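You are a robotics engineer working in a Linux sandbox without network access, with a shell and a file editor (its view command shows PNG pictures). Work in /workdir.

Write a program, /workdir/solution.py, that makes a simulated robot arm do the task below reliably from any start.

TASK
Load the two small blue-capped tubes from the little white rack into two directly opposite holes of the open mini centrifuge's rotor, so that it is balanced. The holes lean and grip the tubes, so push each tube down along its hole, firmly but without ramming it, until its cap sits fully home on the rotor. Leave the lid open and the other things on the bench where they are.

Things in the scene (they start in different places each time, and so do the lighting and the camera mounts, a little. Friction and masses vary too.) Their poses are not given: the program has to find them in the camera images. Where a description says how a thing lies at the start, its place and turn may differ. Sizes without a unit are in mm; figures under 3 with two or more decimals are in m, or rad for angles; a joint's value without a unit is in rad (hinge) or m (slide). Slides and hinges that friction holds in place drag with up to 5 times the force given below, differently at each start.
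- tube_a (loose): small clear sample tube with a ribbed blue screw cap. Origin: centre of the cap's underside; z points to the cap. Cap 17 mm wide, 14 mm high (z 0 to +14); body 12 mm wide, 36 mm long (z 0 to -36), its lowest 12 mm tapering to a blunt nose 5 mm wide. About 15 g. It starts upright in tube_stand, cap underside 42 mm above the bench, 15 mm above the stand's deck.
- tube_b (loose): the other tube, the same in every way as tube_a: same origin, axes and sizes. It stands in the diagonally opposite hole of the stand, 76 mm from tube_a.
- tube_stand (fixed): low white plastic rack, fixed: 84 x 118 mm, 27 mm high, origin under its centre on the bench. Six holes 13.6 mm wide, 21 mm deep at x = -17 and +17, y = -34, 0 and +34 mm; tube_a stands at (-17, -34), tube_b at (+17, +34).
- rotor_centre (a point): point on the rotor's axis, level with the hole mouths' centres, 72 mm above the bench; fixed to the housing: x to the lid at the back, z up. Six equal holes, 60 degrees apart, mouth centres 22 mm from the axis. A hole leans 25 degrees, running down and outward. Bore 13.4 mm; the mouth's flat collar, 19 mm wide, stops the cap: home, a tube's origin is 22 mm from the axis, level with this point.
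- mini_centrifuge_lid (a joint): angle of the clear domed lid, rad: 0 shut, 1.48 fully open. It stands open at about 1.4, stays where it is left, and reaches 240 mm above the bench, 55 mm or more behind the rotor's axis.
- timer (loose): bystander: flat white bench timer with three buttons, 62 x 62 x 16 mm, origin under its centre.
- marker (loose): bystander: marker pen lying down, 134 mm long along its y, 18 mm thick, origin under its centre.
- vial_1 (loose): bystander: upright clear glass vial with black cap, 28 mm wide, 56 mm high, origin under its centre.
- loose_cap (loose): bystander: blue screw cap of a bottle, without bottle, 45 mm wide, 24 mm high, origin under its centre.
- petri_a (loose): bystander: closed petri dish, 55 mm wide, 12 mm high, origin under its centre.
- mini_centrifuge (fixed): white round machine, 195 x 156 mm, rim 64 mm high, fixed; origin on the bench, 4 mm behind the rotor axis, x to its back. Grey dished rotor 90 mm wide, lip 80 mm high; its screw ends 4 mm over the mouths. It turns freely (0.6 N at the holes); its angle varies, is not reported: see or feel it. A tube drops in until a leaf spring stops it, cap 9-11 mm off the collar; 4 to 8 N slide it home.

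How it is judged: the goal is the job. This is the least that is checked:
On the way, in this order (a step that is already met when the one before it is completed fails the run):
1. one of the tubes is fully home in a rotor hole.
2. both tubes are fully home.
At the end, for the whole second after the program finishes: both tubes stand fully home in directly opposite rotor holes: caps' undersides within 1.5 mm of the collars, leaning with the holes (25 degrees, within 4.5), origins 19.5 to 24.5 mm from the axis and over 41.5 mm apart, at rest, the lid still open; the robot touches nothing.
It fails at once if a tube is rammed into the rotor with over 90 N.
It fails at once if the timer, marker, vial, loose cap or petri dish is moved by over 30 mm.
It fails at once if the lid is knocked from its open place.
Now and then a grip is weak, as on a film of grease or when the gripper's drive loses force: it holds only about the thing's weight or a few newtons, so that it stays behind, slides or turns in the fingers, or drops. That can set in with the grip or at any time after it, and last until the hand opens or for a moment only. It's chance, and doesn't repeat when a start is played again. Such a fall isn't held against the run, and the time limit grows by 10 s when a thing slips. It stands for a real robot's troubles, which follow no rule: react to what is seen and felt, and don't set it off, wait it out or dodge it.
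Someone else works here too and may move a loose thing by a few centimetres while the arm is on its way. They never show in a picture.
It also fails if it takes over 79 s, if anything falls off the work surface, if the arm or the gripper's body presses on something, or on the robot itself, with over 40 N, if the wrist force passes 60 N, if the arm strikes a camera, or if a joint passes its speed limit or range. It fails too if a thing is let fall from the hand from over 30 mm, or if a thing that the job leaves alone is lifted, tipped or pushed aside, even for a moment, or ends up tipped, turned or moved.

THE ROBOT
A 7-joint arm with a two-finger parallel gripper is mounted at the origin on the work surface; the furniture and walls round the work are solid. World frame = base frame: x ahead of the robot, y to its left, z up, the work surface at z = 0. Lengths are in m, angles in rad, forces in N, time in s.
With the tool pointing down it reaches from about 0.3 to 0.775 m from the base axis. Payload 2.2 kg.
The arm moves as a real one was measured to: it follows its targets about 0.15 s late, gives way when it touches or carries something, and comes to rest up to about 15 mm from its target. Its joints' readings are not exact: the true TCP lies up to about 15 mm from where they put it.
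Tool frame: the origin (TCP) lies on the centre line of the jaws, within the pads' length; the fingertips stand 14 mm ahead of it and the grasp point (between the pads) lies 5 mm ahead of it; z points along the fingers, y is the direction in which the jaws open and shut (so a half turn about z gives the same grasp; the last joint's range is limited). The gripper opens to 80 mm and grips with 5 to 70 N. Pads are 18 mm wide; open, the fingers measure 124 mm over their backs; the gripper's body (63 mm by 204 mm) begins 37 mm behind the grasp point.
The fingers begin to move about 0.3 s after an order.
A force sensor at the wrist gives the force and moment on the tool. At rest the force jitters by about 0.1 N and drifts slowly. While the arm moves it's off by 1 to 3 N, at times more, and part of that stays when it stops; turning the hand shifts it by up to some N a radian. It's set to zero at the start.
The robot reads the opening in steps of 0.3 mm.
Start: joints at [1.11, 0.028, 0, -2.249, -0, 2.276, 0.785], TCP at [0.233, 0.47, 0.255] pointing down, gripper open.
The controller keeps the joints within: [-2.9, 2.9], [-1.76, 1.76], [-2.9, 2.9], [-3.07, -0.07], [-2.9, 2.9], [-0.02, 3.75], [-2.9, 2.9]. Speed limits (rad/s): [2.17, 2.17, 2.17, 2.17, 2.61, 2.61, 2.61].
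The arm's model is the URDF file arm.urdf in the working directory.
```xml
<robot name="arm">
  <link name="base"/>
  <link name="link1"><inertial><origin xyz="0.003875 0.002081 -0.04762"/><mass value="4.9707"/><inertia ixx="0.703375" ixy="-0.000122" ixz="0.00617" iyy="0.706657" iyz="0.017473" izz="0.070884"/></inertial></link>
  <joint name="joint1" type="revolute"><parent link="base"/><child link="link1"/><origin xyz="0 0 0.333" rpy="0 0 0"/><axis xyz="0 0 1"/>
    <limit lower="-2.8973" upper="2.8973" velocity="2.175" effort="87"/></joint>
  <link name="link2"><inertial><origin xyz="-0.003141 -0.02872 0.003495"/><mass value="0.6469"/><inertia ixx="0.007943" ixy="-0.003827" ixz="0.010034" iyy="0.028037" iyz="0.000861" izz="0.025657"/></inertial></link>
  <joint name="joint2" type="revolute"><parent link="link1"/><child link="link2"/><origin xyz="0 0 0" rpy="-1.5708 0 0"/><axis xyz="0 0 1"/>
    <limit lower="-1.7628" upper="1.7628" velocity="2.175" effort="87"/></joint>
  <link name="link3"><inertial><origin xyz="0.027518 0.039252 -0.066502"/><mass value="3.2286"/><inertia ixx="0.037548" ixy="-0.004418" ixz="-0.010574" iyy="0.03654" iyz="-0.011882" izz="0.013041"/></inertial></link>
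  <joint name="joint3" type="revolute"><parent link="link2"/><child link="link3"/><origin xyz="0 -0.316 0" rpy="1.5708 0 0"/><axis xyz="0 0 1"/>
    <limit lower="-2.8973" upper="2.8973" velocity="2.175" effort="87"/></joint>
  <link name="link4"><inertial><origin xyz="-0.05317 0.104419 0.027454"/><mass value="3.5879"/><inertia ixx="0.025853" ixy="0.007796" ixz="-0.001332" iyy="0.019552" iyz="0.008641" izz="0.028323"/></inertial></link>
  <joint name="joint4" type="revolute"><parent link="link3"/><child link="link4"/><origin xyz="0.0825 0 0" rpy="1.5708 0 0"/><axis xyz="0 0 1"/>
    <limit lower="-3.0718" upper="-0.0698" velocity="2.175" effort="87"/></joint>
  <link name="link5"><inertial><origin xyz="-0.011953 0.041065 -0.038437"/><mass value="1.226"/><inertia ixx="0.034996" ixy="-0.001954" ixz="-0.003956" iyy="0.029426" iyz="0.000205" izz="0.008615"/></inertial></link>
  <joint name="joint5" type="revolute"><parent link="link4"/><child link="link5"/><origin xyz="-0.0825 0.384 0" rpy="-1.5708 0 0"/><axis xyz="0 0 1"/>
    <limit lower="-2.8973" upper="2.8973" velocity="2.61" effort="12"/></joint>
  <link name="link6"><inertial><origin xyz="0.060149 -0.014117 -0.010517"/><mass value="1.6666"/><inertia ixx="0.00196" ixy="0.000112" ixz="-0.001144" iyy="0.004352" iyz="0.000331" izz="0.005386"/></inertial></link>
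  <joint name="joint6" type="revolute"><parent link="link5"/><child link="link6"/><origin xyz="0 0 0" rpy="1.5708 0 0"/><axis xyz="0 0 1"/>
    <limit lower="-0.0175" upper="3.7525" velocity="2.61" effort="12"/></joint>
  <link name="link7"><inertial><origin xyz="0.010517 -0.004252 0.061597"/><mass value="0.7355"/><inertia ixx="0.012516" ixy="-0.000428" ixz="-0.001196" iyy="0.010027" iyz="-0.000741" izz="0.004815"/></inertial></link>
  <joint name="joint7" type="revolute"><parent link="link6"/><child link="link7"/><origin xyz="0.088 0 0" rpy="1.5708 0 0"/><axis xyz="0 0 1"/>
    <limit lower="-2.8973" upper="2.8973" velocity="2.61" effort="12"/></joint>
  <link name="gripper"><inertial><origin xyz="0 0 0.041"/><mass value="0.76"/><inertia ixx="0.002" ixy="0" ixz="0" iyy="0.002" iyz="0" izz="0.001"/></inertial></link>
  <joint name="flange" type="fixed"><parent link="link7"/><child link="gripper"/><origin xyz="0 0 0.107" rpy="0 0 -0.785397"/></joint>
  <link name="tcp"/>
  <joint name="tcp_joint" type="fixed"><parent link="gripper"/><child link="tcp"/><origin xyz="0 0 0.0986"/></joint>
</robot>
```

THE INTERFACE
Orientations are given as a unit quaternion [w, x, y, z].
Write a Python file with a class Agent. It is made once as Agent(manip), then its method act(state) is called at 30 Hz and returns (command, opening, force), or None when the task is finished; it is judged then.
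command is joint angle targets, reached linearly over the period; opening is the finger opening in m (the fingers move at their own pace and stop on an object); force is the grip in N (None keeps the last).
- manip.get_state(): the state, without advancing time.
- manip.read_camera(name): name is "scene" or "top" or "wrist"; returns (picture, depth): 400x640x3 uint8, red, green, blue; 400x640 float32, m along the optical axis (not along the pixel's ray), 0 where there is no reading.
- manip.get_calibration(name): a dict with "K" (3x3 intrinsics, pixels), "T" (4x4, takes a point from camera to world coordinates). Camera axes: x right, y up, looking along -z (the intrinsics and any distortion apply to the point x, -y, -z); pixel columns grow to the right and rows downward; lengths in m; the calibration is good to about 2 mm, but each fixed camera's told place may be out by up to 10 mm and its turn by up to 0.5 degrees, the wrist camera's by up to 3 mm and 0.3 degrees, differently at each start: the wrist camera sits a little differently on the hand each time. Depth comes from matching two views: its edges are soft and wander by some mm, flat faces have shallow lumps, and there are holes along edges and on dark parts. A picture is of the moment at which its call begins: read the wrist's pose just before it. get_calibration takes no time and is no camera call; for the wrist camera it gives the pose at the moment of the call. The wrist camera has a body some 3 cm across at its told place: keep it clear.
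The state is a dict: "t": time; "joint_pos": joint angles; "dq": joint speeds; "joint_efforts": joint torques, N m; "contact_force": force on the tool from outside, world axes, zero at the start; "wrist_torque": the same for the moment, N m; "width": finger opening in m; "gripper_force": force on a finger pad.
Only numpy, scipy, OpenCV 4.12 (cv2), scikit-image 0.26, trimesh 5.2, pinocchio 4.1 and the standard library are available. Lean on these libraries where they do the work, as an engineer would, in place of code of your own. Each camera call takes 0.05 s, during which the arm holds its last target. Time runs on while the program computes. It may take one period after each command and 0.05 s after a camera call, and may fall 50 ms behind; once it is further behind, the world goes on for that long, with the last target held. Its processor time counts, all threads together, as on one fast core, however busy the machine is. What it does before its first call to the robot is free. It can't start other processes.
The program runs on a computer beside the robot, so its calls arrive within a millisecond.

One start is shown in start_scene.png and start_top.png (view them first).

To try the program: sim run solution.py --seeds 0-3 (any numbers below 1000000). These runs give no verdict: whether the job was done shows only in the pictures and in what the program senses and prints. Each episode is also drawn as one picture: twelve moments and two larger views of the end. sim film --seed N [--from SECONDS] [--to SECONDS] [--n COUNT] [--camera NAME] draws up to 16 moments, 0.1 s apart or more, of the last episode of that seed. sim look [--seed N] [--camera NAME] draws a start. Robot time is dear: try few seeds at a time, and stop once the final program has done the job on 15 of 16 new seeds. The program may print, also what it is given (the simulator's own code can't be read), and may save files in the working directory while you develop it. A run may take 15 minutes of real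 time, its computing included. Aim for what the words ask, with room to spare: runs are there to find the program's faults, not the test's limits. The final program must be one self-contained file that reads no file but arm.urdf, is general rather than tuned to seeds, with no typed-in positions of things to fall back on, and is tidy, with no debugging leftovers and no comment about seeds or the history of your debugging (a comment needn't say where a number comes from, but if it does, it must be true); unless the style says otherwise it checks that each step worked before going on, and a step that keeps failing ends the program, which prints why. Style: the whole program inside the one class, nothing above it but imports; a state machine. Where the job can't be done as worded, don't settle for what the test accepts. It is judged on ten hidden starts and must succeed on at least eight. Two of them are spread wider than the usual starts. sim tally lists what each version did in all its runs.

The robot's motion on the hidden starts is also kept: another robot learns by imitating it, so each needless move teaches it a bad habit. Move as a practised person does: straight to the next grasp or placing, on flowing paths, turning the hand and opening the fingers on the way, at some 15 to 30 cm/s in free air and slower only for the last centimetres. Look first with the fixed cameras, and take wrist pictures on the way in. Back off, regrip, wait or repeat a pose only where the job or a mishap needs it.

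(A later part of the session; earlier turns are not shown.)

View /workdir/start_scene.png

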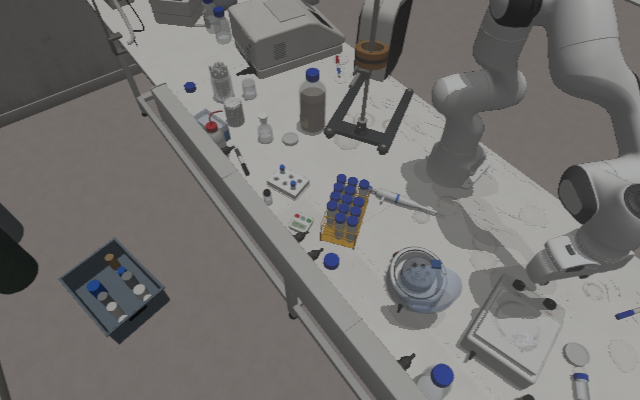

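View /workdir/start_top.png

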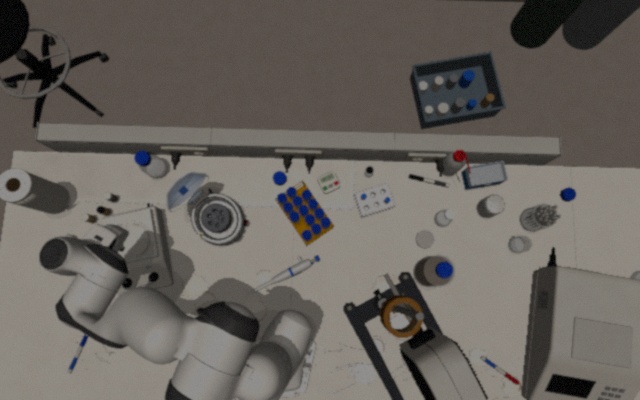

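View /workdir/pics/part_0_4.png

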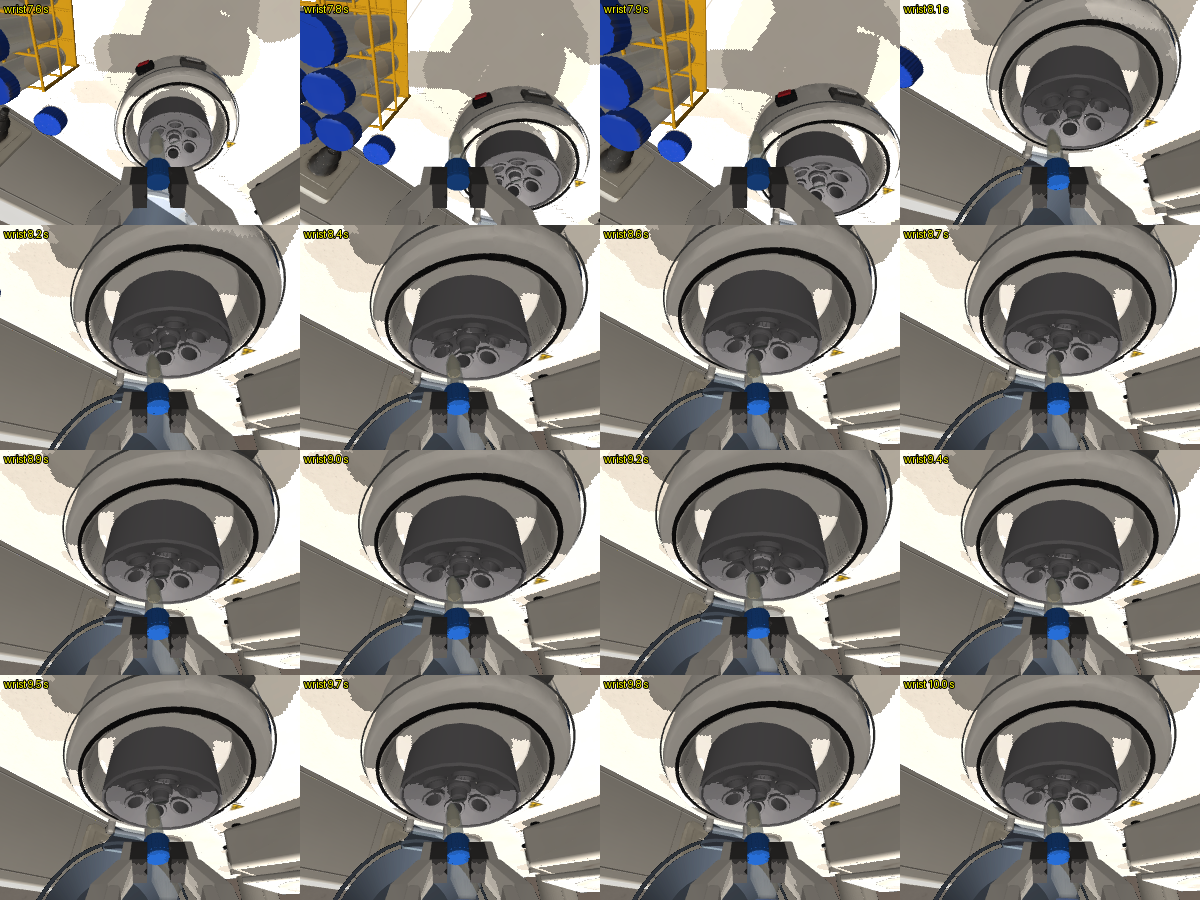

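```bash
cd /workdir; cat > dev/fc.py <<'E'
import sys;sys.path.insert(0,'.')
from c import *
from solution import Agent
a=Agent(None);a.rotor=np.zeros(3);a.lid_angle=0.
def surf(P):
    r=np.hypot(*P[:,:2].T);z=np.tan(a.LEAN)*(r-.022)-.0032
    for k in range(6):
        d=a.heading(k*np.pi/3);u=P@d-.022;v=P@np.cross(a.UP,d)
        z=np.where(np.hypot(u/np.cos(a.LEAN),v)<.0095,np.tan(a.LEAN)*u,z)
    return np.where(r<.006,.004,z)
for sl,h,dx in((-13,15.5,-1),(-13,16,0),(-8,15.5,0),(25,15.5,1.7),(25,16.5,1.7),(25,16,3),(21,15.5,1.5),(21,16.5,1.5)):
  for w in(.0072,.0115):
    o=[]
    for dev in(0,10,20,30,40):
        ax=-np.array([np.sin(np.radians(sl)),0,np.cos(np.radians(sl))]);g=a.GRASP_POINT+[dx/1e3,0,0]-h/1e3*ax,ax
        T=a.tool_for(g,a.hole(0. if sl<0 else np.pi),-a.heading(np.radians(dev)))
        F=np.array([[x,s*(w+y),.014] for x in np.linspace(-.0085,.0085,18) for y in np.linspace(0,.012,13) for s in(1,-1)])
        P=F@T.rotation.T+T.translation;o.append((P[:,2]-surf(P)).min()*1e3)
    print(sl,h,dx,w,np.round(o,1))
E
python dev/fc.py
```

```text
-13 15.5 -1 0.0072 [ 3.7  2.7  1.7 -3.  -4.7]
-13 15.5 -1 0.0115 [ 2.   0.9 -0.2 -2.8 -4.8]
-13 16 0 0.0072 [ 4.2  3.1  2.1  1.5 -3.8]
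-13 16 0 0.0115 [ 2.4  1.3  0.1 -0.4 -3.9]
-8 15.5 0 0.0072 [ 3.1  3.1  2.2  1.6 -4.6]
-8 15.5 0 0.0115 [ 1.4  1.3  0.2 -0.4 -4.7]
25 15.5 1.7 0.0072 [ 3.1  1.5 -0.3 -1.5 -2.9]
25 15.5 1.7 0.0115 [ 1.6 -0.3 -0.9 -1.4 -2.9]
25 16.5 1.7 0.0072 [ 3.8  1.5  0.6 -0.6 -2. ]
25 16.5 1.7 0.0115 [ 2.6  0.7  0.1 -0.5 -2. ]
25 16 3 0.0072 [ 3.4  0.9  0.1 -1.1 -2.4]
25 16 3 0.0115 [ 2.1  0.6  0.1 -1.1 -2.4]
21 15.5 1.5 0.0072 [ 3.2  1.8 -0.9 -2.  -3.5]
21 15.5 1.5 0.0115 [ 1.8  0.1 -0.8 -2.1 -3.6]
21 16.5 1.5 0.0072 [ 4.2  2.8  0.1 -1.1 -2.6]
21 16.5 1.5 0.0115 [ 2.8  1.2  0.2 -1.2 -2.7]
```

```bash
cd /workdir; cat >> dev/ed.py <<'E'
def method(name,new,f='solution.py'):
    import re
    s=open(f).read();i=s.index('    def %s('%name)
    m=re.search(r'\n\n    (def |@|# ---)',s[i:]);j=i+m.start()+2 if m else len(s)
    open(f,'w').write(s[:i]+(new.strip('\n')+('\n\n' if m else '\n') if new else '')+s[j:])
E
PYTHONPATH=dev python - <<'E'
from ed import *
method('rerack','')
method('carry','''
    def carry(self):
        """Bring the nose over the hole, watching the tube in the fingers and the rotor on the way in."""
        def wanted(gone, left):
            return 0.03 < gone < 0.09 or (0.02 < left < 0.2 and self.in_view(self.rotor, 50))

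        def watch(view, left):
            if not self.find_held(view):
                return self.retry("the tube slipped out of the fingers", "SEARCH")
            if left < 0.2:
                self.find_rotor(view)
            self.goal = self.over_hole()
            return None

        self.rotor_views = 0
        diverted = yield from self.travel(self.over_hole(), self.way_up(), self.way_off_lid()[::-1], wanted, watch)
        return diverted or "AIM"

    def aim(self):
        """Check that the nose points into the mouth, and follow it if it has moved in the fingers."""
        for _ in range(self.RETRIES):
            view = self.look()
            if not self.find_held(view):
                return self.retry("the tube slipped out of the fingers", "SEARCH")
            self.find_rotor(view)
            goal = self.over_hole()
            miss = np.linalg.norm(self.pose(goal).translation - self.pose(self.target).translation)
            if self.rotor_views and miss < 0.003:
                return "INSERT"
            diverted = yield from self.travel(goal)
            if diverted:
                return diverted
        return self.retry("the tube will not line up with its hole", "AIM")
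''')
method('insert','''
    def insert(self):
        """Slide the tube along its hole until the collar stops it; back out if it has not gone in."""
        entered = yield from self.push_home(self.held)
        view = self.look()
        if (entered and self.seat_gap(view, self.hole()) is not None) or not self.find_held(view):
            return "RELEASE"
        back = self.pose(self.over_hole()).translation - self.pose(self.target).translation
        diverted = yield from self.rise([back[2] * self.hole()[1], back])
        return diverted or self.retry("the tube caught on the hole's mouth", "AIM")
''')
method('push_home','''
    def push_home(self, grip):
        """Advance along the hole, adding force from the spring on; False if stopped short of the spring.

        A tube that sits askew in the fingers enters nose first along its own axis. With the nose caught
        in the mouth the hand then moves over the hole's axis, which straightens the tube.
        """
        mouth, axis = self.hole()
        start = self.pose(self.target)
        pinch = grip[0] + self.PINCH_HEIGHT * grip[1]
        askew = start.rotation @ grip[1] - axis
        swing, spring = (0.006, 0.015), self.BODY_LENGTH - 0.009

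        def position(depth):
            along = self.unit(axis + np.interp(depth, swing, [1, 0]) * askew)
            pivot = max(depth, 0) / 3
            length = self.BODY_LENGTH + self.PINCH_HEIGHT - depth + pivot
            return mouth - pivot * axis + length * along - start.rotation @ pinch

        depth = (mouth - start.act(grip[0])) @ (axis + askew) + self.BODY_LENGTH
        miss = start.translation - position(depth)
        readings, push = [], 0.0
        while push < 2 * self.SEAT_FORCE:
            readings.append(self.sensed["contact_force"] @ axis)
            force = min(readings[-3:]) - np.median(readings[:5])
            gap = (self.pose(self.sensed["joint_pos"]).act(pinch) - mouth) @ axis - self.PINCH_HEIGHT
            if gap > 0.016 and force > self.JAM_FORCE:
                return False
            if force > self.SEAT_FORCE or gap < -0.003:
                break
            speed = np.interp(depth, [spring - 0.005, spring], [0.018, self.CREEP]) * min(1, len(readings) / 4)
            if swing[0] < depth < swing[1]:
                speed /= np.hypot(1, 7 * np.linalg.norm(askew))
            depth = min(depth + speed * self.PERIOD, self.BODY_LENGTH + 0.001)
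            if depth > spring:
                push += (30 if force > 4 and gap < 0.003 else 12) * self.PERIOD
            miss *= 0.6
            q = self.solve(pin.SE3(start.rotation, position(depth) + miss), self.target)[0]
            yield self.drive(q, force=-push * axis)
        return True
''')
method('plan_at_rotor','''
    def plan_at_rotor(self, grip, hole, winding):
        """Cost and posture for seating a tube; winding is the sign of the last joint.

        The hand must stay clear of the lid, and its jaws near the rotor's tangent, where the dish is lowest.
        """
        mouth, axis = hole
        easy = self.easy_posture(mouth, 2.5 * winding)
        turn = np.linspace(0, 2 * np.pi, 48, endpoint=False)[:, None]
        rim = (self.rotor + (0.072 - 0.017 * np.cos(turn)) * self.heading(self.lid_angle)
               + 0.075 * np.sin(turn) * self.heading(self.lid_angle + np.pi / 2)
               + (0.088 + 0.08 * np.cos(turn)) * self.UP)
        swept = np.vstack([rim - lift * axis for lift in np.linspace(0, self.BODY_LENGTH + self.HOVER, 3)])
        options = [(np.inf, easy)]
        for swing in np.radians(np.arange(-30, 31, 5)):
            tool = self.tool_for(grip, hole, -self.heading(self.lid_angle + swing))
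            room = self.hand_room(tool, swept)
            if room > 0.002 and self.pose(easy).rotation[:, 0] @ tool.rotation[:, 0] > 0.6:
                q, miss = self.solve(tool, easy, margin=0.14)
                tight = max(0, 0.016 - room) / 0.006
                skewed = tool.rotation[:, 1] @ self.unit(mouth - self.rotor) / 0.2
                options.append((np.sum((q - easy)[:6] ** 2) + tight ** 2 + skewed ** 2 + 1e4 * miss, q))
        return min(options, key=lambda option: option[0])
''')
method('solve','''
    def solve(self, tool, q, margin=0.03):
        """Inverse kinematics near q, within the joint limits: the posture and the error left."""
        low, high = self.model.lowerPositionLimit + margin, self.model.upperPositionLimit - margin
        q = np.clip(q, low, high)
        free = np.ones(7)
        for _ in range(25):
            now = self.pose(q)
            error = np.concatenate([tool.translation - now.translation, pin.log3(tool.rotation @ now.rotation.T)])
            if error @ error < 1e-10:
                break
            jacobian = self.jacobian(q, self.tcp) * free
            step = jacobian.T @ np.linalg.solve(jacobian @ jacobian.T + 1e-5 * np.eye(6), error)
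            unbounded = q + step * min(1, 0.3 / np.abs(step).max())
            q = np.minimum(np.maximum(unbounded, low), high)
            free *= q == unbounded
        return q, np.linalg.norm(error)

    def shift(self, q, point):
        """Posture q with its TCP moved to the point by base, shoulder and elbow; the wrist only keeps its pitch."""
        axes = self.jacobian(q, self.tcp)[3:]
        joints = np.eye(7)[:, [0, 1, 3]]
        joints[5, 1:] = -axes[:, 5] @ axes[:, [1, 3]]
        for _ in range(6):
            q = q + joints @ np.linalg.solve(self.jacobian(q, self.tcp)[:3] @ joints, point - self.pose(q).translation)
        return q
''')
edit('''            q = self.solve(pin.SE3(self.pose(posture).rotation, point), posture)[0] - drift
''','''            q = self.shift(posture, point) - drift
''','''        step = q - self.target
        q = self.target + step * min(1, 1.25 * self.TURN_RATE * dt / (np.abs(step).max() + 1e-9))
''','',
'.max() > 0.003:','.max() > 0.002:',
'        yield from self.travel(goal, steps[:-1])','        return (yield from self.travel(goal, steps[:-1]))',
'''    def at_rotor(''','''    def over_hole(self):
        """The planned posture for the next hole, moved so that the held tube's nose points into the mouth."""
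        (mouth, axis), (origin, along), posture = self.hole(), self.held, self.postures[self.loaded]
        ahead = origin - (self.BODY_LENGTH + self.HOVER) * along
        return self.align(posture, (ahead, self.slanted_grip(self.GRIP_SLANTS[self.loaded])[1]), (mouth, axis))

    def at_rotor(''',
'HOVER = BODY_LENGTH + 0.007','HOVER = 0.007  # nose over the mouth before it goes in',
'GRIP_HEIGHT = 0.0155 ','GRIP_HEIGHT = 0.016 ','''    GRIP_SLANTS = np.radians([-13, 25])''','''    PINCH_HEIGHT = 0.010  # middle of the pads' contact over the cap's underside
    GRIP_SLANTS = np.radians([-12, 24])''','[0.004 * slant, 0, 0]','[0.001, 0, 0]',
'''                       "INSERT": self.insert, "RELEASE": self.release, "CHECK": self.check,
                       "WITHDRAW": self.withdraw, "PRESS": self.press, "RERACK": self.rerack,
                       "SEARCH": self.search, "FETCH": self.fetch}''','''                       "AIM": self.aim, "INSERT": self.insert, "RELEASE": self.release, "CHECK": self.check,
                       "WITHDRAW": self.withdraw, "PRESS": self.press, "SEARCH": self.search, "FETCH": self.fetch}''',
'CARRY -> INSERT','CARRY -> AIM -> INSERT','''PRESS (a tube stands proud), RERACK (it turned too far in the fingers),
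    SEARCH and FETCH (it was lost), FAILED (the same''','''PRESS (a tube stands proud), SEARCH and FETCH (a tube was lost),
    FAILED (the same''',
'''        outlined = [cap for cap in view.caps if np.linalg.norm(cap.centre - centre) < 0.002]
        cap = outlined[0] if outlined else SimpleNamespace(ray=np.zeros(3), points=points, centre=centre)
''','''        cap = SimpleNamespace(ray=np.zeros(3), points=points, centre=centre)  # no ray: blue things pass behind it
''','margin=0.07','margin=0.05')
E
python - <<'E'
s=open('dev/wrap.py').read()
s=s.replace("        if r is None:\n","        if r is None or (np.linalg.norm(st['contact_force'])>45 or abs(st['dq']).max()>2.1 or 77.9<st['t']<78.0) :\n").replace("        else: s._log","        if r is not None: s._log")
s+='''
def _tt(s,v,c,ax):
    p=_A.trace_tube(s,v,c,ax)
    if p and s.held:
        T=v.camera*s.mount.inverse();s._say('     trace',((T.actInv(p[0])-s.held[0])*1e3).round(1),np.degrees(np.cross(s.held[1],p[1]@T.rotation)).round(1))
    return p
Agent.trace_tube=_tt
def _ph(s,g):
    print('[askew %.0f gf %.0f]'%(np.degrees(np.linalg.norm(s.pose(s.target).rotation@g[1]-s.hole()[1])),s.sensed['gripper_force']),end=' ');return _A.push_home(s,g)
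Agent.push_home=_ph
'''
open('dev/wrap.py','w').write(s)
E
cat > dev/kin.py <<'E'
# ideal-servo run of the state machine on random layouts: smoothness, limits, clearances
import sys;sys.path.insert(0,'.')
from c import *
from off import M
from solution import Agent
import pinocchio as pin,io,contextlib
from multiprocessing import Pool
d=pickle.load(open('data/start_1897459.pkl','rb'));A0=Agent(M(d));A0.act(d['state']);A0.act(d['state'])
O=A0.obstacles;O=O[(np.hypot(*(O-A0.rotor-.02*A0.heading(A0.lid_angle))[:,:2].T)>.135)&(np.hypot(*(O-np.mean(A0.racked,0))[:,:2].T)>.09)]
def rim(a):
    t=np.linspace(0,6.283,60)[:,None];return a.rotor+(.072-.017*np.cos(t))*a.heading(a.lid_angle)+.075*np.sin(t)*a.heading(a.lid_angle+np.pi/2)+(.088+.08*np.cos(t))*a.UP
class K(Agent):
    def get_state(s): return s.st
    def look(s): s.st=dict(s.st,t=s.st['t']+.05)
    def find_racked(s,v,n,b): return [n]
    def find_held(s,v): return True
    def seat_gap(s,v,h): return 0.
    def find_rotor(s,v):
        s.rotor_views+=1
        if s.hole_angle is None:
            an=s.psi+np.arange(6)*np.pi/3;s.hole_angle,s.postures=s.plan_loading(an[np.cos(an-s.lid_angle)>.8])
    def survey(s):
        s.postures=s.plan_loading([s.lid_angle])[1];yield s.drive(s.target);return 'REACH'
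def one(seed):
    r=np.random.default_rng(seed);a=K(None);a.manip=a;a.mount=A0.mount;a.intrinsics=A0.intrinsics;a.obstacles=O
    w=1.4 if seed%2 else 1;U=lambda c,h:c+w*h*r.uniform(-1,1)
    a.rotor=np.array([U(.415,.03),U(.215,.055),.072]);a.lid_angle=np.radians(U(40,14));a.psi=r.uniform(0,1.047)
    while 1:
        c=np.array([U(.43,.09),U(-.31,.055),.042]);h=a.heading(np.radians(U(70,40)))*.038
        if np.hypot(*(O[O[:,2]>.06]-c)[:,:2].T).min()>.075:break
    a.racked=sorted([c+h,c-h],key=lambda p:np.linalg.norm(p-a.rotor))
    a.st=dict(d['state']);T=[];Q=[];H=[]
    with contextlib.redirect_stdout(io.StringIO()):
      while a.act(a.st) is not None:
        w_=a.st['width']+np.clip(max(a.opening,.0144)-a.st['width'],-.003,.003)
        a.st=dict(a.st,t=a.st['t']+1/30,joint_pos=a.target,width=w_,gripper_force=50);T.append(a.st['t']);Q.append(a.target);H.append(a.held)
    T=np.array(T);Q=np.array(Q);V=np.diff(Q,axis=0)/np.diff(T)[:,None];Ac=np.diff(V,axis=0)/np.diff(T)[1:,None]
    lid=min(a.hand_room(a.pose(q),rim(a)) for q in Q);hr=[a.hand_room(a.pose(q),O) for q in Q[::3]];ar=min(a.arm_room(q,O[O[:,2]>.18]).min() for q in Q[30::6])
    tip=min(np.linalg.norm(O-a.pose(q).act(h[0]-.036*h[1] if h else a.FINGERTIP),axis=1).min() for q,h in zip(Q[::2],H[::2]))
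    sk=[np.degrees(np.arcsin(a.pose(q).rotation[:,1]@a.heading(a.hole_angle))) for q in a.postures]
    return np.r_[seed,a.rotor[:2],np.degrees([a.lid_angle,(a.hole_angle-a.lid_angle+np.pi)%(2*np.pi)-np.pi]),c[:2],T[-1],abs(V).max(),abs(Ac).max(),abs(Q[:,6]).max(),abs(Q[:,2]).max(),lid*1e3,min(hr)*1e3,T[3*np.argmin(hr)],ar*1e3,tip*1e3,sk,a.postures[0][6]]
if __name__=='__main__':
    R=np.array(Pool(4).map(one,range(int(sys.argv[1]))));np.set_printoptions(precision=2,linewidth=220,threshold=99999)
    print('seed rx ry lid psi tx ty T vmax amax q7 q3 lid hand t arm tip skew skew q7');print(R[:12]);print(R.min(0));print(R.max(0))
    print(R[(R[:,8]>1.7)|(R[:,9]>12)|(R[:,12]<7)|(R[:,13]<15)|(R[:,15]<10)|(R[:,16]<15)|(abs(R[:,17])>22)|(abs(R[:,18])>15)])
E
time OPENBLAS_NUM_THREADS=1 python dev/kin.py 120
```

```text
seed rx ry lid psi tx ty T vmax amax q7 q3 lid hand t arm tip skew skew q7
[[  0.     0.42   0.19  27.15 -26.16   0.49  -0.26  24.38   1.4    4.95   2.35   0.47   8.05  22.85   0.83 -34.84  29.   -11.11 -11.11  -1.87]
 [  1.     0.42   0.28  26.05 -29.14   0.38  -0.32  25.85   1.21   4.21   2.19   0.66   8.51  22.55   0.88 -54.02  28.28  -9.12 -14.05  -1.65]
 [  2.     0.4    0.19  48.8   16.72   0.45  -0.28  24.67   1.64  10.74   2.87   1.27   5.78  25.35   0.78 -68.57  32.24   1.72   6.71  -2.76]
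 [  3.     0.38   0.17  51.81 -16.89   0.33  -0.32  25.28   1.41   5.89   2.8    0.4    5.83  21.31   0.88 -61.    39.08  -1.89  -6.88  -2.68]
 [  4.     0.44   0.22  53.33  11.51   0.45  -0.32  25.22   1.26   6.85   2.85   0.98   5.12  24.3    0.83 -36.47  28.97   1.51   6.51  -2.76]
 [  5.     0.44   0.26  40.6  -23.46   0.32  -0.33  25.93   1.4    7.37   2.61   0.41   7.12  22.98   0.83 -54.87  27.96  -8.44  -8.44  -2.13]
 [  6.     0.42   0.2   36.33 -13.87   0.52  -0.3   25.08   1.4    4.83   2.7    0.24   5.14  22.42   4.38 -29.23  29.41   1.13  -3.87  -2.32]
 [  7.     0.43   0.28  50.81  22.7    0.38  -0.25  24.85   1.25   5.72   2.85   0.91   6.82  19.14  16.83 -46.6   31.05   7.69   7.69  -2.76]
 [  8.     0.4    0.27  34.92  12.38   0.5   -0.32  26.38   1.41   6.39   2.75   0.28   5.28  22.73   4.28 -35.76  26.53  -2.62   7.37  -2.72]
 [  9.     0.45   0.18  44.04   2.6    0.48  -0.25  24.02   1.4    5.2    2.85   0.62   4.18  23.76   0.83 -15.88  29.09   2.6    2.6   -2.76]
 [ 10.     0.44   0.18  49.2   19.76   0.43  -0.35  25.33   1.56  10.31   2.87   1.14   6.76  24.64   0.83 -41.07  30.55   4.76   9.73  -2.76]
 [ 11.     0.38   0.21  43.98  17.74   0.34  -0.24  24.13   1.79  11.68   2.85   1.26   6.08  21.45   0.88 -56.8   34.96   2.74   7.73  -2.76]]
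[  0.     0.37   0.14  21.19 -32.96   0.32  -0.38  23.87   0.93   4.13   2.18   0.18   2.36 -24.55   0.73 -68.57   1.58 -12.89 -17.77  -2.76]
[    119.         0.46       0.29      57.05      28.79       0.52      -0.23      27.73  145462.28 8718568.46       2.87       2.63       9.23      26.48      25.73     -15.71      39.08      11.65      13.7
       2.7 ]
[[      0.         0.42       0.19      27.15     -26.16       0.49      -0.26      24.38       1.4        4.95       2.35       0.47       8.05      22.85       0.83     -34.84      29.       -11.11     -11.11
       -1.87]
 [      1.         0.42       0.28      26.05     -29.14       0.38      -0.32      25.85       1.21       4.21       2.19       0.66       8.51      22.55       0.88     -54.02      28.28      -9.12     -14.05
       -1.65]
 [      2.         0.4        0.19      48.8       16.72       0.45      -0.28      24.67       1.64      10.74       2.87       1.27       5.78      25.35       0.78     -68.57      32.24       1.72       6.71
       -2.76]
 [      3.         0.38       0.17      51.81     -16.89       0.33      -0.32      25.28       1.41       5.89       2.8        0.4        5.83      21.31       0.88     -61.        39.08      -1.89      -6.88
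       -2.68]
 [      4.         0.44       0.22      53.33      11.51       0.45      -0.32      25.22       1.26       6.85       2.85       0.98       5.12      24.3        0.83     -36.47      28.97       1.51       6.51
       -2.76]
 [      5.         0.44       0.26      40.6      -23.46       0.32      -0.33      25.93       1.4        7.37       2.61       0.41       7.12      22.98       0.83     -54.87      27.96      -8.44      -8.44
       -2.13]
 [      6.         0.42       0.2       36.33     -13.87       0.52      -0.3       25.08       1.4        4.83       2.7        0.24       5.14      22.42       4.38     -29.23      29.41       1.13      -3.87
       -2.32]
 [      7.         0.43       0.28      50.81      22.7        0.38      -0.25      24.85       1.25       5.72       2.85       0.91       6.82      19.14      16.83     -46.6       31.05       7.69       7.69
       -2.76]
 [      8.         0.4        0.27      34.92      12.38       0.5       -0.32      26.38       1.41       6.39       2.75       0.28       5.28      22.73       4.28     -35.76      26.53      -2.62       7.37
       -2.72]
 [      9.         0.45       0.18      44.04       2.6        0.48      -0.25      24.02       1.4        5.2        2.85       0.62       4.18      23.76       0.83     -15.88      29.09       2.6        2.6
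       -2.76]
 [     10.         0.44       0.18      49.2       19.76       0.43      -0.35      25.33       1.56      10.31       2.87       1.14       6.76      24.64       0.83     -41.07      30.55       4.76       9.73
       -2.76]
 [     11.         0.38       0.21      43.98      17.74       0.34      -0.24      24.13       1.79      11.68       2.85       1.26       6.08      21.45       0.88     -56.8       34.96       2.74       7.73
       -2.76]
 [     12.         0.4        0.26      31.3      -20.55       0.4       -0.34      25.95       1.13       4.55       2.18       0.56       6.05      23.28       0.88     -49.86      29.2       -5.54      -5.54
       -1.88]
 [     13.         0.45       0.27      52.19      23.49       0.32      -0.24      24.73       1.4        5.09       2.86       0.93       7.14       0.        14.68     -59.15      30.97       8.47       8.47
       -2.76]
 [     14.         0.43       0.2       45.68       5.92       0.46      -0.3       24.82       1.28       6.58       2.85       0.77       4.51      24.07       0.83     -32.92      29.23       0.92       5.91
       -2.76]
 [     15.         0.43       0.26      33.9       28.79       0.45      -0.36      26.32       1.19       4.55       2.85       0.68       6.76      24.92       0.83     -42.48      28.78       8.77      13.7
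       -2.76]
 [     16.         0.42       0.21      28.63      -7.75       0.45      -0.36      25.75       0.96       4.76       2.37       0.43       4.49      24.9        0.83     -42.34      28.23       2.25      -2.75
       -2.25]
 [     17.         0.44       0.16      42.26     -20.18       0.36      -0.33      24.78       1.4        4.87       2.57       0.58       5.93      16.3       24.18     -53.63      30.77      -5.18      -5.18
       -2.45]
 [     18.         0.41       0.24      33.86     -28.9        0.51      -0.3       25.38       1.06       4.6        2.7        0.46       8.47      17.16       4.88     -25.69      29.7       -8.88     -13.81
       -1.83]
 [     19.         0.41       0.28      31.14     -27.53       0.38      -0.28      25.18       1.27       4.34       2.25       0.66       8.25      21.58       0.88     -48.19      29.1       -7.52     -12.47
       -1.75]
 [     20.         0.4        0.21      29.41       1.94       0.41      -0.36      25.68       1.11       4.93       2.48       0.58       4.13      24.71       0.88     -43.28      29.52       1.94       1.94
       -2.48]
 [     21.         0.44       0.23      48.22      17.12       0.46      -0.24      24.42       1.4        6.52       2.85       0.94       5.89      25.97       0.73     -26.6       27.76       2.12       7.11
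       -2.76]
 [     22.         0.41       0.18      28.48      10.7        0.42      -0.26      24.02       1.38       5.12       2.83       0.35       4.99      23.03       0.88     -38.8       28.5        0.7        5.7
       -2.76]
 [     23.         0.43       0.24      25.44     -18.62       0.47      -0.26      24.65       1.26       4.44       2.28       0.39       6.36      23.56       0.83     -31.24      28.95      -3.62      -8.6
       -1.9 ]
 [     24.         0.4        0.2       42.09     -11.71       0.44      -0.3       24.85       1.07       4.93       2.65       0.23       5.15      24.07       0.88     -37.72      28.87      -1.71      -6.7
       -2.48]
 [     25.         0.39       0.14      28.89      -6.81       0.5       -0.37      25.45       1.4        5.48       2.47       0.41       4.32       9.02       4.48     -48.58      33.08      -1.81      -1.81
       -2.46]
 [     26.         0.41       0.19      27.89      14.87       0.49      -0.3       25.08       1.41       6.17       2.85       0.56       5.34      24.21       0.83     -32.68      29.68      -0.13       4.87
       -2.76]
 [     27.         0.43       0.19      25.15      -5.74       0.35      -0.34      25.15       1.26       4.74       2.48       0.61       4.5       20.87       0.93     -57.69      30.01      -0.74      -5.73
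       -2.29]
 [     28.         0.44       0.26      47.44      14.49       0.35      -0.33      25.8        1.4        6.12       2.85       0.75       5.26      22.94       0.83     -53.67      28.64      -0.51       4.49
       -2.76]
 [     29.         0.38       0.22      40.75     -24.84       0.4       -0.38      26.05       1.16       5.08       2.47       0.56       7.73      15.17      16.58     -41.47      29.43      -9.81      -9.81
       -2.02]
 [     30.         0.4        0.21      28.58       6.97       0.48      -0.27      24.92       1.41       6.38       2.63       0.22       4.34      25.37       0.78     -39.57      28.06      -3.03       1.97
       -2.6 ]
 [     31.         0.45       0.15      46.77     -18.42       0.47      -0.38      25.58       1.41       5.55       2.67       0.29       5.44      14.48      22.68     -37.81      31.23      -3.42      -3.42
       -2.64]
 [     32.         0.39       0.22      36.56     -17.19       0.46      -0.26      24.52       1.12       4.87       2.44       0.33       5.91      24.77       0.78     -33.82      27.27      -2.19      -7.18
       -2.14]
 [     33.         0.41       0.23      56.        19.25       0.45      -0.33      25.97      50.48    2905.83       2.87       1.51       6.58     -23.09      25.73     -50.38      29.25       4.25       9.23
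       -2.76]
 [     34.         0.39       0.26      32.8        6.26       0.43      -0.28      25.12       1.12       4.83       2.53       0.36       4.53      23.23       0.88     -44.12      28.48       1.26       6.25
       -2.52]
 [     35.         0.4        0.21      57.05      -0.25       0.51      -0.36      25.88       1.4       10.1        2.85       1.08       4.04      15.51      16.68     -44.62      29.47      -0.25       4.74
       -2.76]
 [     36.         0.4        0.2       51.03     -26.83       0.46      -0.31      24.92       1.16       5.01       2.71       0.32       8.14      25.56       0.78     -37.82      29.53      -6.82     -11.77
       -2.31]
 [     37.         0.43       0.24      23.1       19.06       0.38      -0.32      25.42       1.19       4.51       2.69       0.58       5.6       21.38       0.93     -53.6       28.33       4.05       4.05
       -2.67]
 [     38.         0.41       0.19      46.17      -8.1        0.51      -0.36      25.82       1.41       5.9        2.77       0.27       4.56      10.13      16.68     -36.7       28.78       1.9       -3.1
       -2.73]
 [     39.         0.42       0.22      25.73      -7.35       0.45      -0.27      24.65       1.24       4.71       2.29       0.41       4.41      26.48       0.88     -33.5       28.89      -2.35      -2.35
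       -2.16]
 [     40.         0.43       0.24      52.37      11.2        0.46      -0.26      24.78       1.4        6.78       2.85       0.92       5.06      26.38       0.73     -30.15      29.51       1.2        6.2
       -2.76]
 [     41.         0.45       0.26      25.34      24.27       0.52      -0.33      26.55       1.41       6.14       2.78       0.24       7.47      11.95       4.28     -31.97       9.4        9.25       9.25
       -2.76]
 [     42.         0.43       0.21      50.04      -8.21       0.36      -0.26      24.22       1.4        4.62       2.79       0.45       4.58      19.66       0.93     -48.97      28.12       1.79      -3.21
       -2.76]
 [     43.         0.43       0.14      21.19     -30.84       0.45      -0.35      24.98       1.21       4.86       2.43       0.55       8.14       6.87      21.78     -41.35      29.7      -10.8      -15.71
       -1.73]
 [     44.         0.39       0.19      37.36      20.78       0.37      -0.27      24.23       1.54      12.07       2.85       1.32       6.12       8.32      16.38     -56.46      34.13       5.77       5.77
       -2.76]
 [     45.         0.42       0.22      50.34      -1.64       0.43      -0.27      24.48       1.3        5.04       2.85       0.54       4.11      23.31       0.83     -37.73      27.87      -1.64      -1.64
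       -2.76]
 [     46.         0.44       0.17      33.63       3.67       0.51      -0.36      25.68       1.41       6.25       2.82       0.29       4.31      10.96      16.58     -33.7       29.13      -1.33       3.67
       -2.76]
 [     47.         0.44       0.25      38.64      27.59       0.52      -0.31      26.18       1.41       7.03       2.85       0.83       5.36       6.77       4.28     -25.96       1.58       7.57      12.52
       -2.76]
 [     48.         0.41       0.23      40.39       1.28       0.46      -0.27      24.65       1.36       4.76       2.73       0.25       4.09      25.02       0.78     -30.2       27.51       1.28       1.28
       -2.7 ]
 [     49.         0.4        0.23      35.76       1.65       0.47      -0.38      26.32       1.05       4.81       2.59       0.43       4.11      20.99      16.68     -39.86      28.65       1.65       1.65
       -2.58]
 [     50.         0.43       0.25      41.34      17.05       0.38      -0.29      25.28       1.4        4.97       2.85       0.66       5.88      23.9        0.83     -43.56      30.09       2.05       7.04
       -2.76]
 [     51.         0.45       0.19      30.39     -17.04       0.5       -0.35      25.45       1.24       4.56       2.44       0.21       5.87      15.54      16.68     -36.2       29.44      -2.04      -7.03
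       -2.19]
 [     52.         0.42       0.22      40.55      19.84       0.44      -0.26      24.48       1.31       7.25       2.85       0.93       5.83      25.69       0.88     -39.41      28.37       4.83       4.83
       -2.76]
 [     53.         0.37       0.25      33.38      22.59       0.33      -0.28      25.08       1.4        8.23       2.85       0.86       6.78      20.52       0.88     -60.73      38.95       7.58       7.58
       -2.76]
 [     54.         0.4        0.22      28.23       6.41       0.36      -0.31      25.08       1.37       4.92       2.55       0.58       4.54      22.1        0.88     -53.76      31.59       1.41       6.4
       -2.54]
 [     55.         0.44       0.27      28.96     -15.16       0.43      -0.27      25.12       1.13       4.26       2.24       0.38       5.4       23.37       0.83     -37.38      27.2       -0.16      -5.15
       -2.  ]
 [     56.         0.43       0.16      53.46      -9.99       0.44      -0.34      25.42    1933.99   94020.52       2.87       1.77       4.89       8.15      25.08     -37.94      30.04       0.01      -4.99
       -2.76]
 [     57.         0.43       0.21      53.38     -32.96       0.4       -0.36      25.65       1.4        4.68       2.82       0.47       9.23      24.76       0.83     -43.26      29.1      -12.89     -17.77
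       -2.3 ]
 [     58.         0.4        0.26      32.81     -20.3        0.49      -0.35      26.15       1.1        4.58       2.21       0.43       5.97      22.47       4.38     -33.77      29.55      -5.3       -5.3
       -1.94]
 [     59.         0.42       0.27      24.98      -2.34       0.35      -0.36      26.35       1.4        4.65       2.34       0.48       4.16      22.95       0.88     -47.79      28.83       2.66      -2.34
       -2.16]
 [     60.         0.4        0.16      27.53     -28.11       0.5       -0.3       24.65       1.22       5.09       2.7        0.58       7.5       24.08       0.83     -34.89      28.12      -8.1      -13.04
       -1.81]
 [     61.         0.4        0.26      46.71      -4.17       0.41      -0.23      24.38       1.24       4.65       2.67       0.35       4.38      21.92       0.88     -46.77      27.6        0.83      -4.17
       -2.63]
 [     62.         0.42       0.24      47.86     -30.59       0.46      -0.26      24.82       1.4        4.57       2.63       0.36       8.77      24.65       0.78     -15.71      28.83     -10.55     -15.47
       -2.14]
 [     63.         0.42       0.29      28.11       2.2        0.35      -0.36      26.62       1.4        4.4        2.55       0.21       4.15      13.25      17.08     -48.85      27.93       2.2        2.2
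       -2.28]
 [     64.         0.44       0.22      27.84      -8.73       0.49      -0.36      25.78       1.19       4.54       2.37       0.23       4.7       14.58      16.48     -38.93      30.4        1.27      -3.73
       -2.22]
 [     65.         0.38       0.22      35.09     -21.38       0.38      -0.38      26.12       1.4        5.04       2.55       0.54       6.33      18.86       5.33     -52.92      37.42      -6.37      -6.37
       -1.95]
 [     66.         0.44       0.24      28.04       9.41       0.43      -0.27      24.82       1.21       4.48       2.62       0.25       4.83      23.82       0.83     -34.3       28.06      -0.59       4.4
       -2.6 ]
 [     67.         0.41       0.16      40.55     -22.72       0.45      -0.32      24.65       1.4        5.1        2.57       0.34       6.82      22.98      21.58     -37.66      31.9       -7.7       -7.7
       -2.3 ]
 [     68.         0.41       0.25      44.86      -7.29       0.52      -0.29      25.48       1.4        5.05       2.55       0.18       4.4        3.75       4.28     -22.39      24.76      -2.29      -2.29
       -2.54]
 [     69.         0.42       0.22      54.31     -10.23       0.42      -0.26      24.35       1.29       4.64       2.82       0.29       4.92      23.28       0.83     -34.66      27.89      -0.23      -5.22
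       -2.76]
 [     70.         0.41       0.24      35.02      22.88       0.47      -0.31      25.62       1.4        6.4        2.85       0.79       6.89      25.79       0.78     -35.77      27.9        7.87       7.87
       -2.76]
 [     71.         0.39       0.22      50.23     -12.15       0.36      -0.38      26.02       1.4        4.94       2.76       0.59       5.24       1.45      17.28     -52.        30.04      -2.15      -7.14
       -2.62]
 [     72.         0.44       0.16      32.48     -25.63       0.47      -0.33      24.85       1.08       4.77       2.49       0.39       7.97      19.08      21.78     -35.21      30.13     -10.59     -10.59
       -2.09]
 [     73.         0.41       0.18      30.93      28.17       0.36      -0.38      27.55       1.42      10.67       2.85       1.16       2.36       7.34      18.78     -66.8       38.17       8.15      13.1
       -2.76]
 [     74.         0.44       0.22      44.94      -4.79       0.44      -0.31      25.08       1.4        4.54       2.75       0.39       4.47      24.44       0.83     -35.66      28.82       0.21      -4.79
       -2.71]
 [     75.         0.39       0.16      46.44      -5.39       0.41      -0.26      23.87       1.42      14.07       2.85       1.38       4.12      24.66       0.88     -61.39      31.52      -0.39      -0.39
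       -2.76]
 [     76.         0.43       0.27      45.11      -1.86       0.35      -0.33      25.82       1.34       4.39       2.67       0.56       4.12      21.05       0.93     -52.2       28.88      -1.86      -1.86
       -2.65]
 [     77.         0.44       0.22      29.96      -9.9        0.38      -0.33      25.35       1.13       4.54       2.41       0.6        4.88      22.59       0.93     -53.56      27.89       0.1       -4.89
       -2.23]
 [     78.         0.41       0.26      40.51       9.71       0.41      -0.3       25.42       1.1        4.52       2.81       0.72       4.86      23.61       0.88     -40.36      29.44      -0.29       4.71
       -2.76]
 [     79.         0.45       0.15      56.58       5.56       0.4       -0.37      27.73       1.45      10.85       2.87       1.19       3.67      24.01       0.93     -45.85      27.51       0.56      -4.44
        2.7 ]
 [     80.         0.43       0.16      27.03       8.65       0.45      -0.34      24.98       1.4        4.82       2.81       0.3        4.68      16.72      22.08     -39.38      28.99      -1.35       3.65
       -2.76]
 [     81.         0.41       0.17      56.15     -19.53       0.42      -0.31      24.52       1.31       4.99       2.83       0.67       5.74      24.04       0.83     -39.38      30.17      -4.53      -4.53
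       -2.76]
 [     82.         0.44       0.25      32.1       26.7        0.41      -0.26      24.85       1.2        4.13       2.83       0.55       8.13      23.45       0.83     -34.11      27.87      11.65      11.65
       -2.76]
 [     83.         0.4        0.14      45.06     -26.62       0.39      -0.35      24.75       1.4        5.26       2.76       0.54       8.11      13.89      21.78     -50.94      29.42      -6.61     -11.56
       -2.34]
 [     84.         0.43       0.26      46.98       6.05       0.38      -0.28      25.08       1.24       4.32       2.83       0.77       4.52      23.19       0.83     -45.92      28.11       1.05       6.04
       -2.76]
 [     85.         0.38       0.21      38.55      -9.87       0.47      -0.36      25.78       1.3        5.18       2.52       0.43       4.88      26.07       0.88     -52.28      28.7        0.13      -4.86
       -2.38]
 [     86.         0.42       0.18      43.24     -20.89       0.41      -0.28      24.18       1.25       4.88       2.55       0.23       6.16      23.15       0.83     -43.28      28.12      -5.88      -5.88
       -2.38]
 [     87.         0.42       0.26      27.16       1.69       0.41      -0.36      26.15       0.95       4.54       2.32       0.53       4.11      23.87       0.88     -47.57      30.4        1.69       1.69
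       -2.32]
 [     88.         0.4        0.24      45.28      -3.95       0.46      -0.35      25.88       1.4        4.81       2.68       0.31       4.35      26.25       0.78     -38.23      30.67       1.05      -3.95
       -2.65]
 [     89.         0.42       0.26      49.06      12.12       0.44      -0.25      24.62       1.25       5.79       2.85       0.76       5.23      24.02       0.88     -33.77      27.38       2.12       7.11
       -2.76]
 [     90.         0.41       0.24      40.52     -15.42       0.47      -0.35      25.82       1.01       4.74       2.46       0.43       5.46      25.67       0.88     -39.02      28.77      -0.42      -5.42
       -2.27]
 [     91.         0.4        0.28      52.52      25.03       0.51      -0.25      25.28       1.4        6.92       2.85       1.04       7.81       8.84       4.28     -36.98      28.63      10.        10.
       -2.76]
 [     92.         0.42       0.17      35.81     -15.8        0.35      -0.27      24.08       1.26       4.92       2.53       0.45       5.55       0.        14.23     -47.97      28.75      -0.8       -5.79
       -2.35]
 [     93.         0.46       0.22      38.41     -12.32       0.47      -0.38      26.02       0.93       4.44       2.59       0.37       5.27       9.21      16.48     -42.46      31.44      -2.32      -7.31
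       -2.4 ]
 [     94.         0.4        0.25      46.22      16.53       0.4       -0.34      25.65       1.25       8.14       2.85       0.96       5.73      23.2        0.88     -48.79      30.21       1.53       6.52
       -2.76]
 [     95.         0.42       0.28      29.27      -6.43       0.41      -0.31      25.75       1.02       4.43       2.24       0.69       4.26      24.39       0.88     -41.58      27.68      -1.43      -1.43
       -2.15]
 [     96.         0.43       0.24      41.35     -11.97       0.44      -0.29      25.05       1.19       4.56       2.58       0.4        5.2       24.07       0.83     -36.17      28.33      -1.97      -6.96
       -2.4 ]
 [     97.         0.43       0.2       40.76      17.93       0.35      -0.27      24.45       1.29       7.61       2.85       0.96       6.14       0.        14.53     -50.38      29.97       2.93       7.92
       -2.76]
 [     98.         0.44       0.25      28.02     -10.56       0.36      -0.33      25.68       1.34       4.38       2.33       0.48       4.97      22.86       0.93     -53.19      28.17      -0.56      -5.55
       -2.11]
 [     99.         0.42       0.23      40.47      17.85       0.46      -0.3       25.28       1.4        7.56       2.85       0.9        6.11      26.46       0.88     -39.12      28.52       2.85       7.84
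       -2.76]
 [    100.         0.44       0.23      34.09      28.49       0.52      -0.3       25.42       1.41       6.21       2.85       0.88       4.85      24.08       4.88     -27.08      30.42       8.47      13.41
       -2.76]
 [    101.         0.45       0.19      51.16     -15.69       0.38      -0.24      23.93       1.4        4.86       2.79       0.62       5.52      19.85       0.93     -45.73      28.        -0.69      -5.69
       -2.68]
 [    102.         0.39       0.22      49.07     -31.24       0.46      -0.31      25.18       1.09       4.89       2.69       0.41       8.89      25.3        0.88     -33.48      28.15     -11.19     -16.1
       -2.11]
 [    103.         0.4        0.17      27.53      24.07       0.52      -0.37      26.05       1.41      11.65       2.85       1.28       7.38       3.23       4.48     -46.01      29.12       9.04       9.04
       -2.76]
 [    104.         0.44       0.24      32.05     -24.53       0.41      -0.28      24.85       1.18       4.44       2.32       0.39       7.58      23.45       0.83     -42.86      28.68      -9.5       -9.5
       -1.96]
 [    105.         0.43       0.29      24.19       6.2        0.4       -0.36      26.45       1.23       4.36       2.3        0.5        4.53      22.84       0.88     -48.2       27.7        1.2        6.2
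       -2.29]
 [    106.         0.44       0.16      29.44      -1.59       0.51      -0.35      25.48       1.41       5.54       2.59       0.25       4.11      14.08       4.38     -28.88      18.53      -1.59      -1.59
       -2.57]
 [    107.         0.43       0.21      40.11       3.97       0.43      -0.38      25.92       1.26       4.59       2.83       0.54       4.35      25.15       0.83     -43.14      29.42      -1.03       3.97
       -2.76]
 [    108.         0.44       0.23      29.3       -8.27       0.38      -0.36      25.78       1.22       4.53       2.36       0.59       4.6       23.52       0.93     -46.35      29.17       1.73      -3.27
       -2.22]
 [    109.         0.42       0.27      49.8      -29.91       0.46      -0.36      26.18       1.04       4.48       2.6        0.51       8.65      26.3        0.88     -38.8       29.9       -9.88     -14.8
       -2.14]
 [    110.         0.44       0.22      45.95     -15.82       0.38      -0.27      24.45       1.14       4.56       2.62       0.45       5.55      18.86      16.53     -41.57      29.47      -0.82      -5.82
       -2.48]
 [    111.         0.39       0.16      40.23      -0.75       0.5       -0.37      25.67  145462.28 8718568.46       2.85       1.5        4.07     -24.55       7.73     -62.86      29.97      -0.75      -0.75
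       -2.76]
 [    112.         0.39       0.25      48.36      12.68       0.35      -0.31      25.38       1.4        7.97       2.85       0.91       4.8       21.47       0.88     -55.31      35.97       2.68       2.68
       -2.76]
 [    113.         0.38       0.16      26.07      10.55       0.42      -0.23      24.35    3340.06  191322.02       2.87       2.63       4.96      12.93      13.38     -62.04      30.68       0.55       5.54
       -2.76]
 [    114.         0.43       0.18      38.13       4.1        0.45      -0.29      24.62       1.41       6.23       2.85       0.56       4.37      23.98       0.83     -35.69      28.8       -0.9        4.1
       -2.76]
 [    115.         0.43       0.23      41.73       7.53       0.41      -0.35      25.75       1.22       4.42       2.83       0.56       4.45      24.7        0.83     -44.12      28.03       2.53       2.53
       -2.76]
 [    116.         0.4        0.26      52.8        4.24       0.43      -0.3       25.28       1.15       6.7        2.85       0.72       4.39      25.19       0.88     -46.47      27.99      -0.76       4.24
       -2.76]
 [    117.         0.45       0.16      44.08     -22.46       0.43      -0.34      24.85       1.02       4.72       2.64       0.31       6.72      17.39      21.88     -41.26      30.61      -7.44      -7.44
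       -2.45]
 [    118.         0.44       0.26      33.77     -20.85       0.44      -0.36      26.25       0.98       4.31       2.25       0.47       6.15      24.84       0.83     -43.57      28.38      -5.84      -5.84
       -2.02]
 [    119.         0.45       0.25      52.51      16.11       0.49      -0.38      26.48       1.4        5.53       2.85       0.9        5.62      11.61      17.48     -35.71      31.42       1.11       6.1
       -2.76]]

real	0m58.211s
user	3m26.178s
sys	0m0.434s
```

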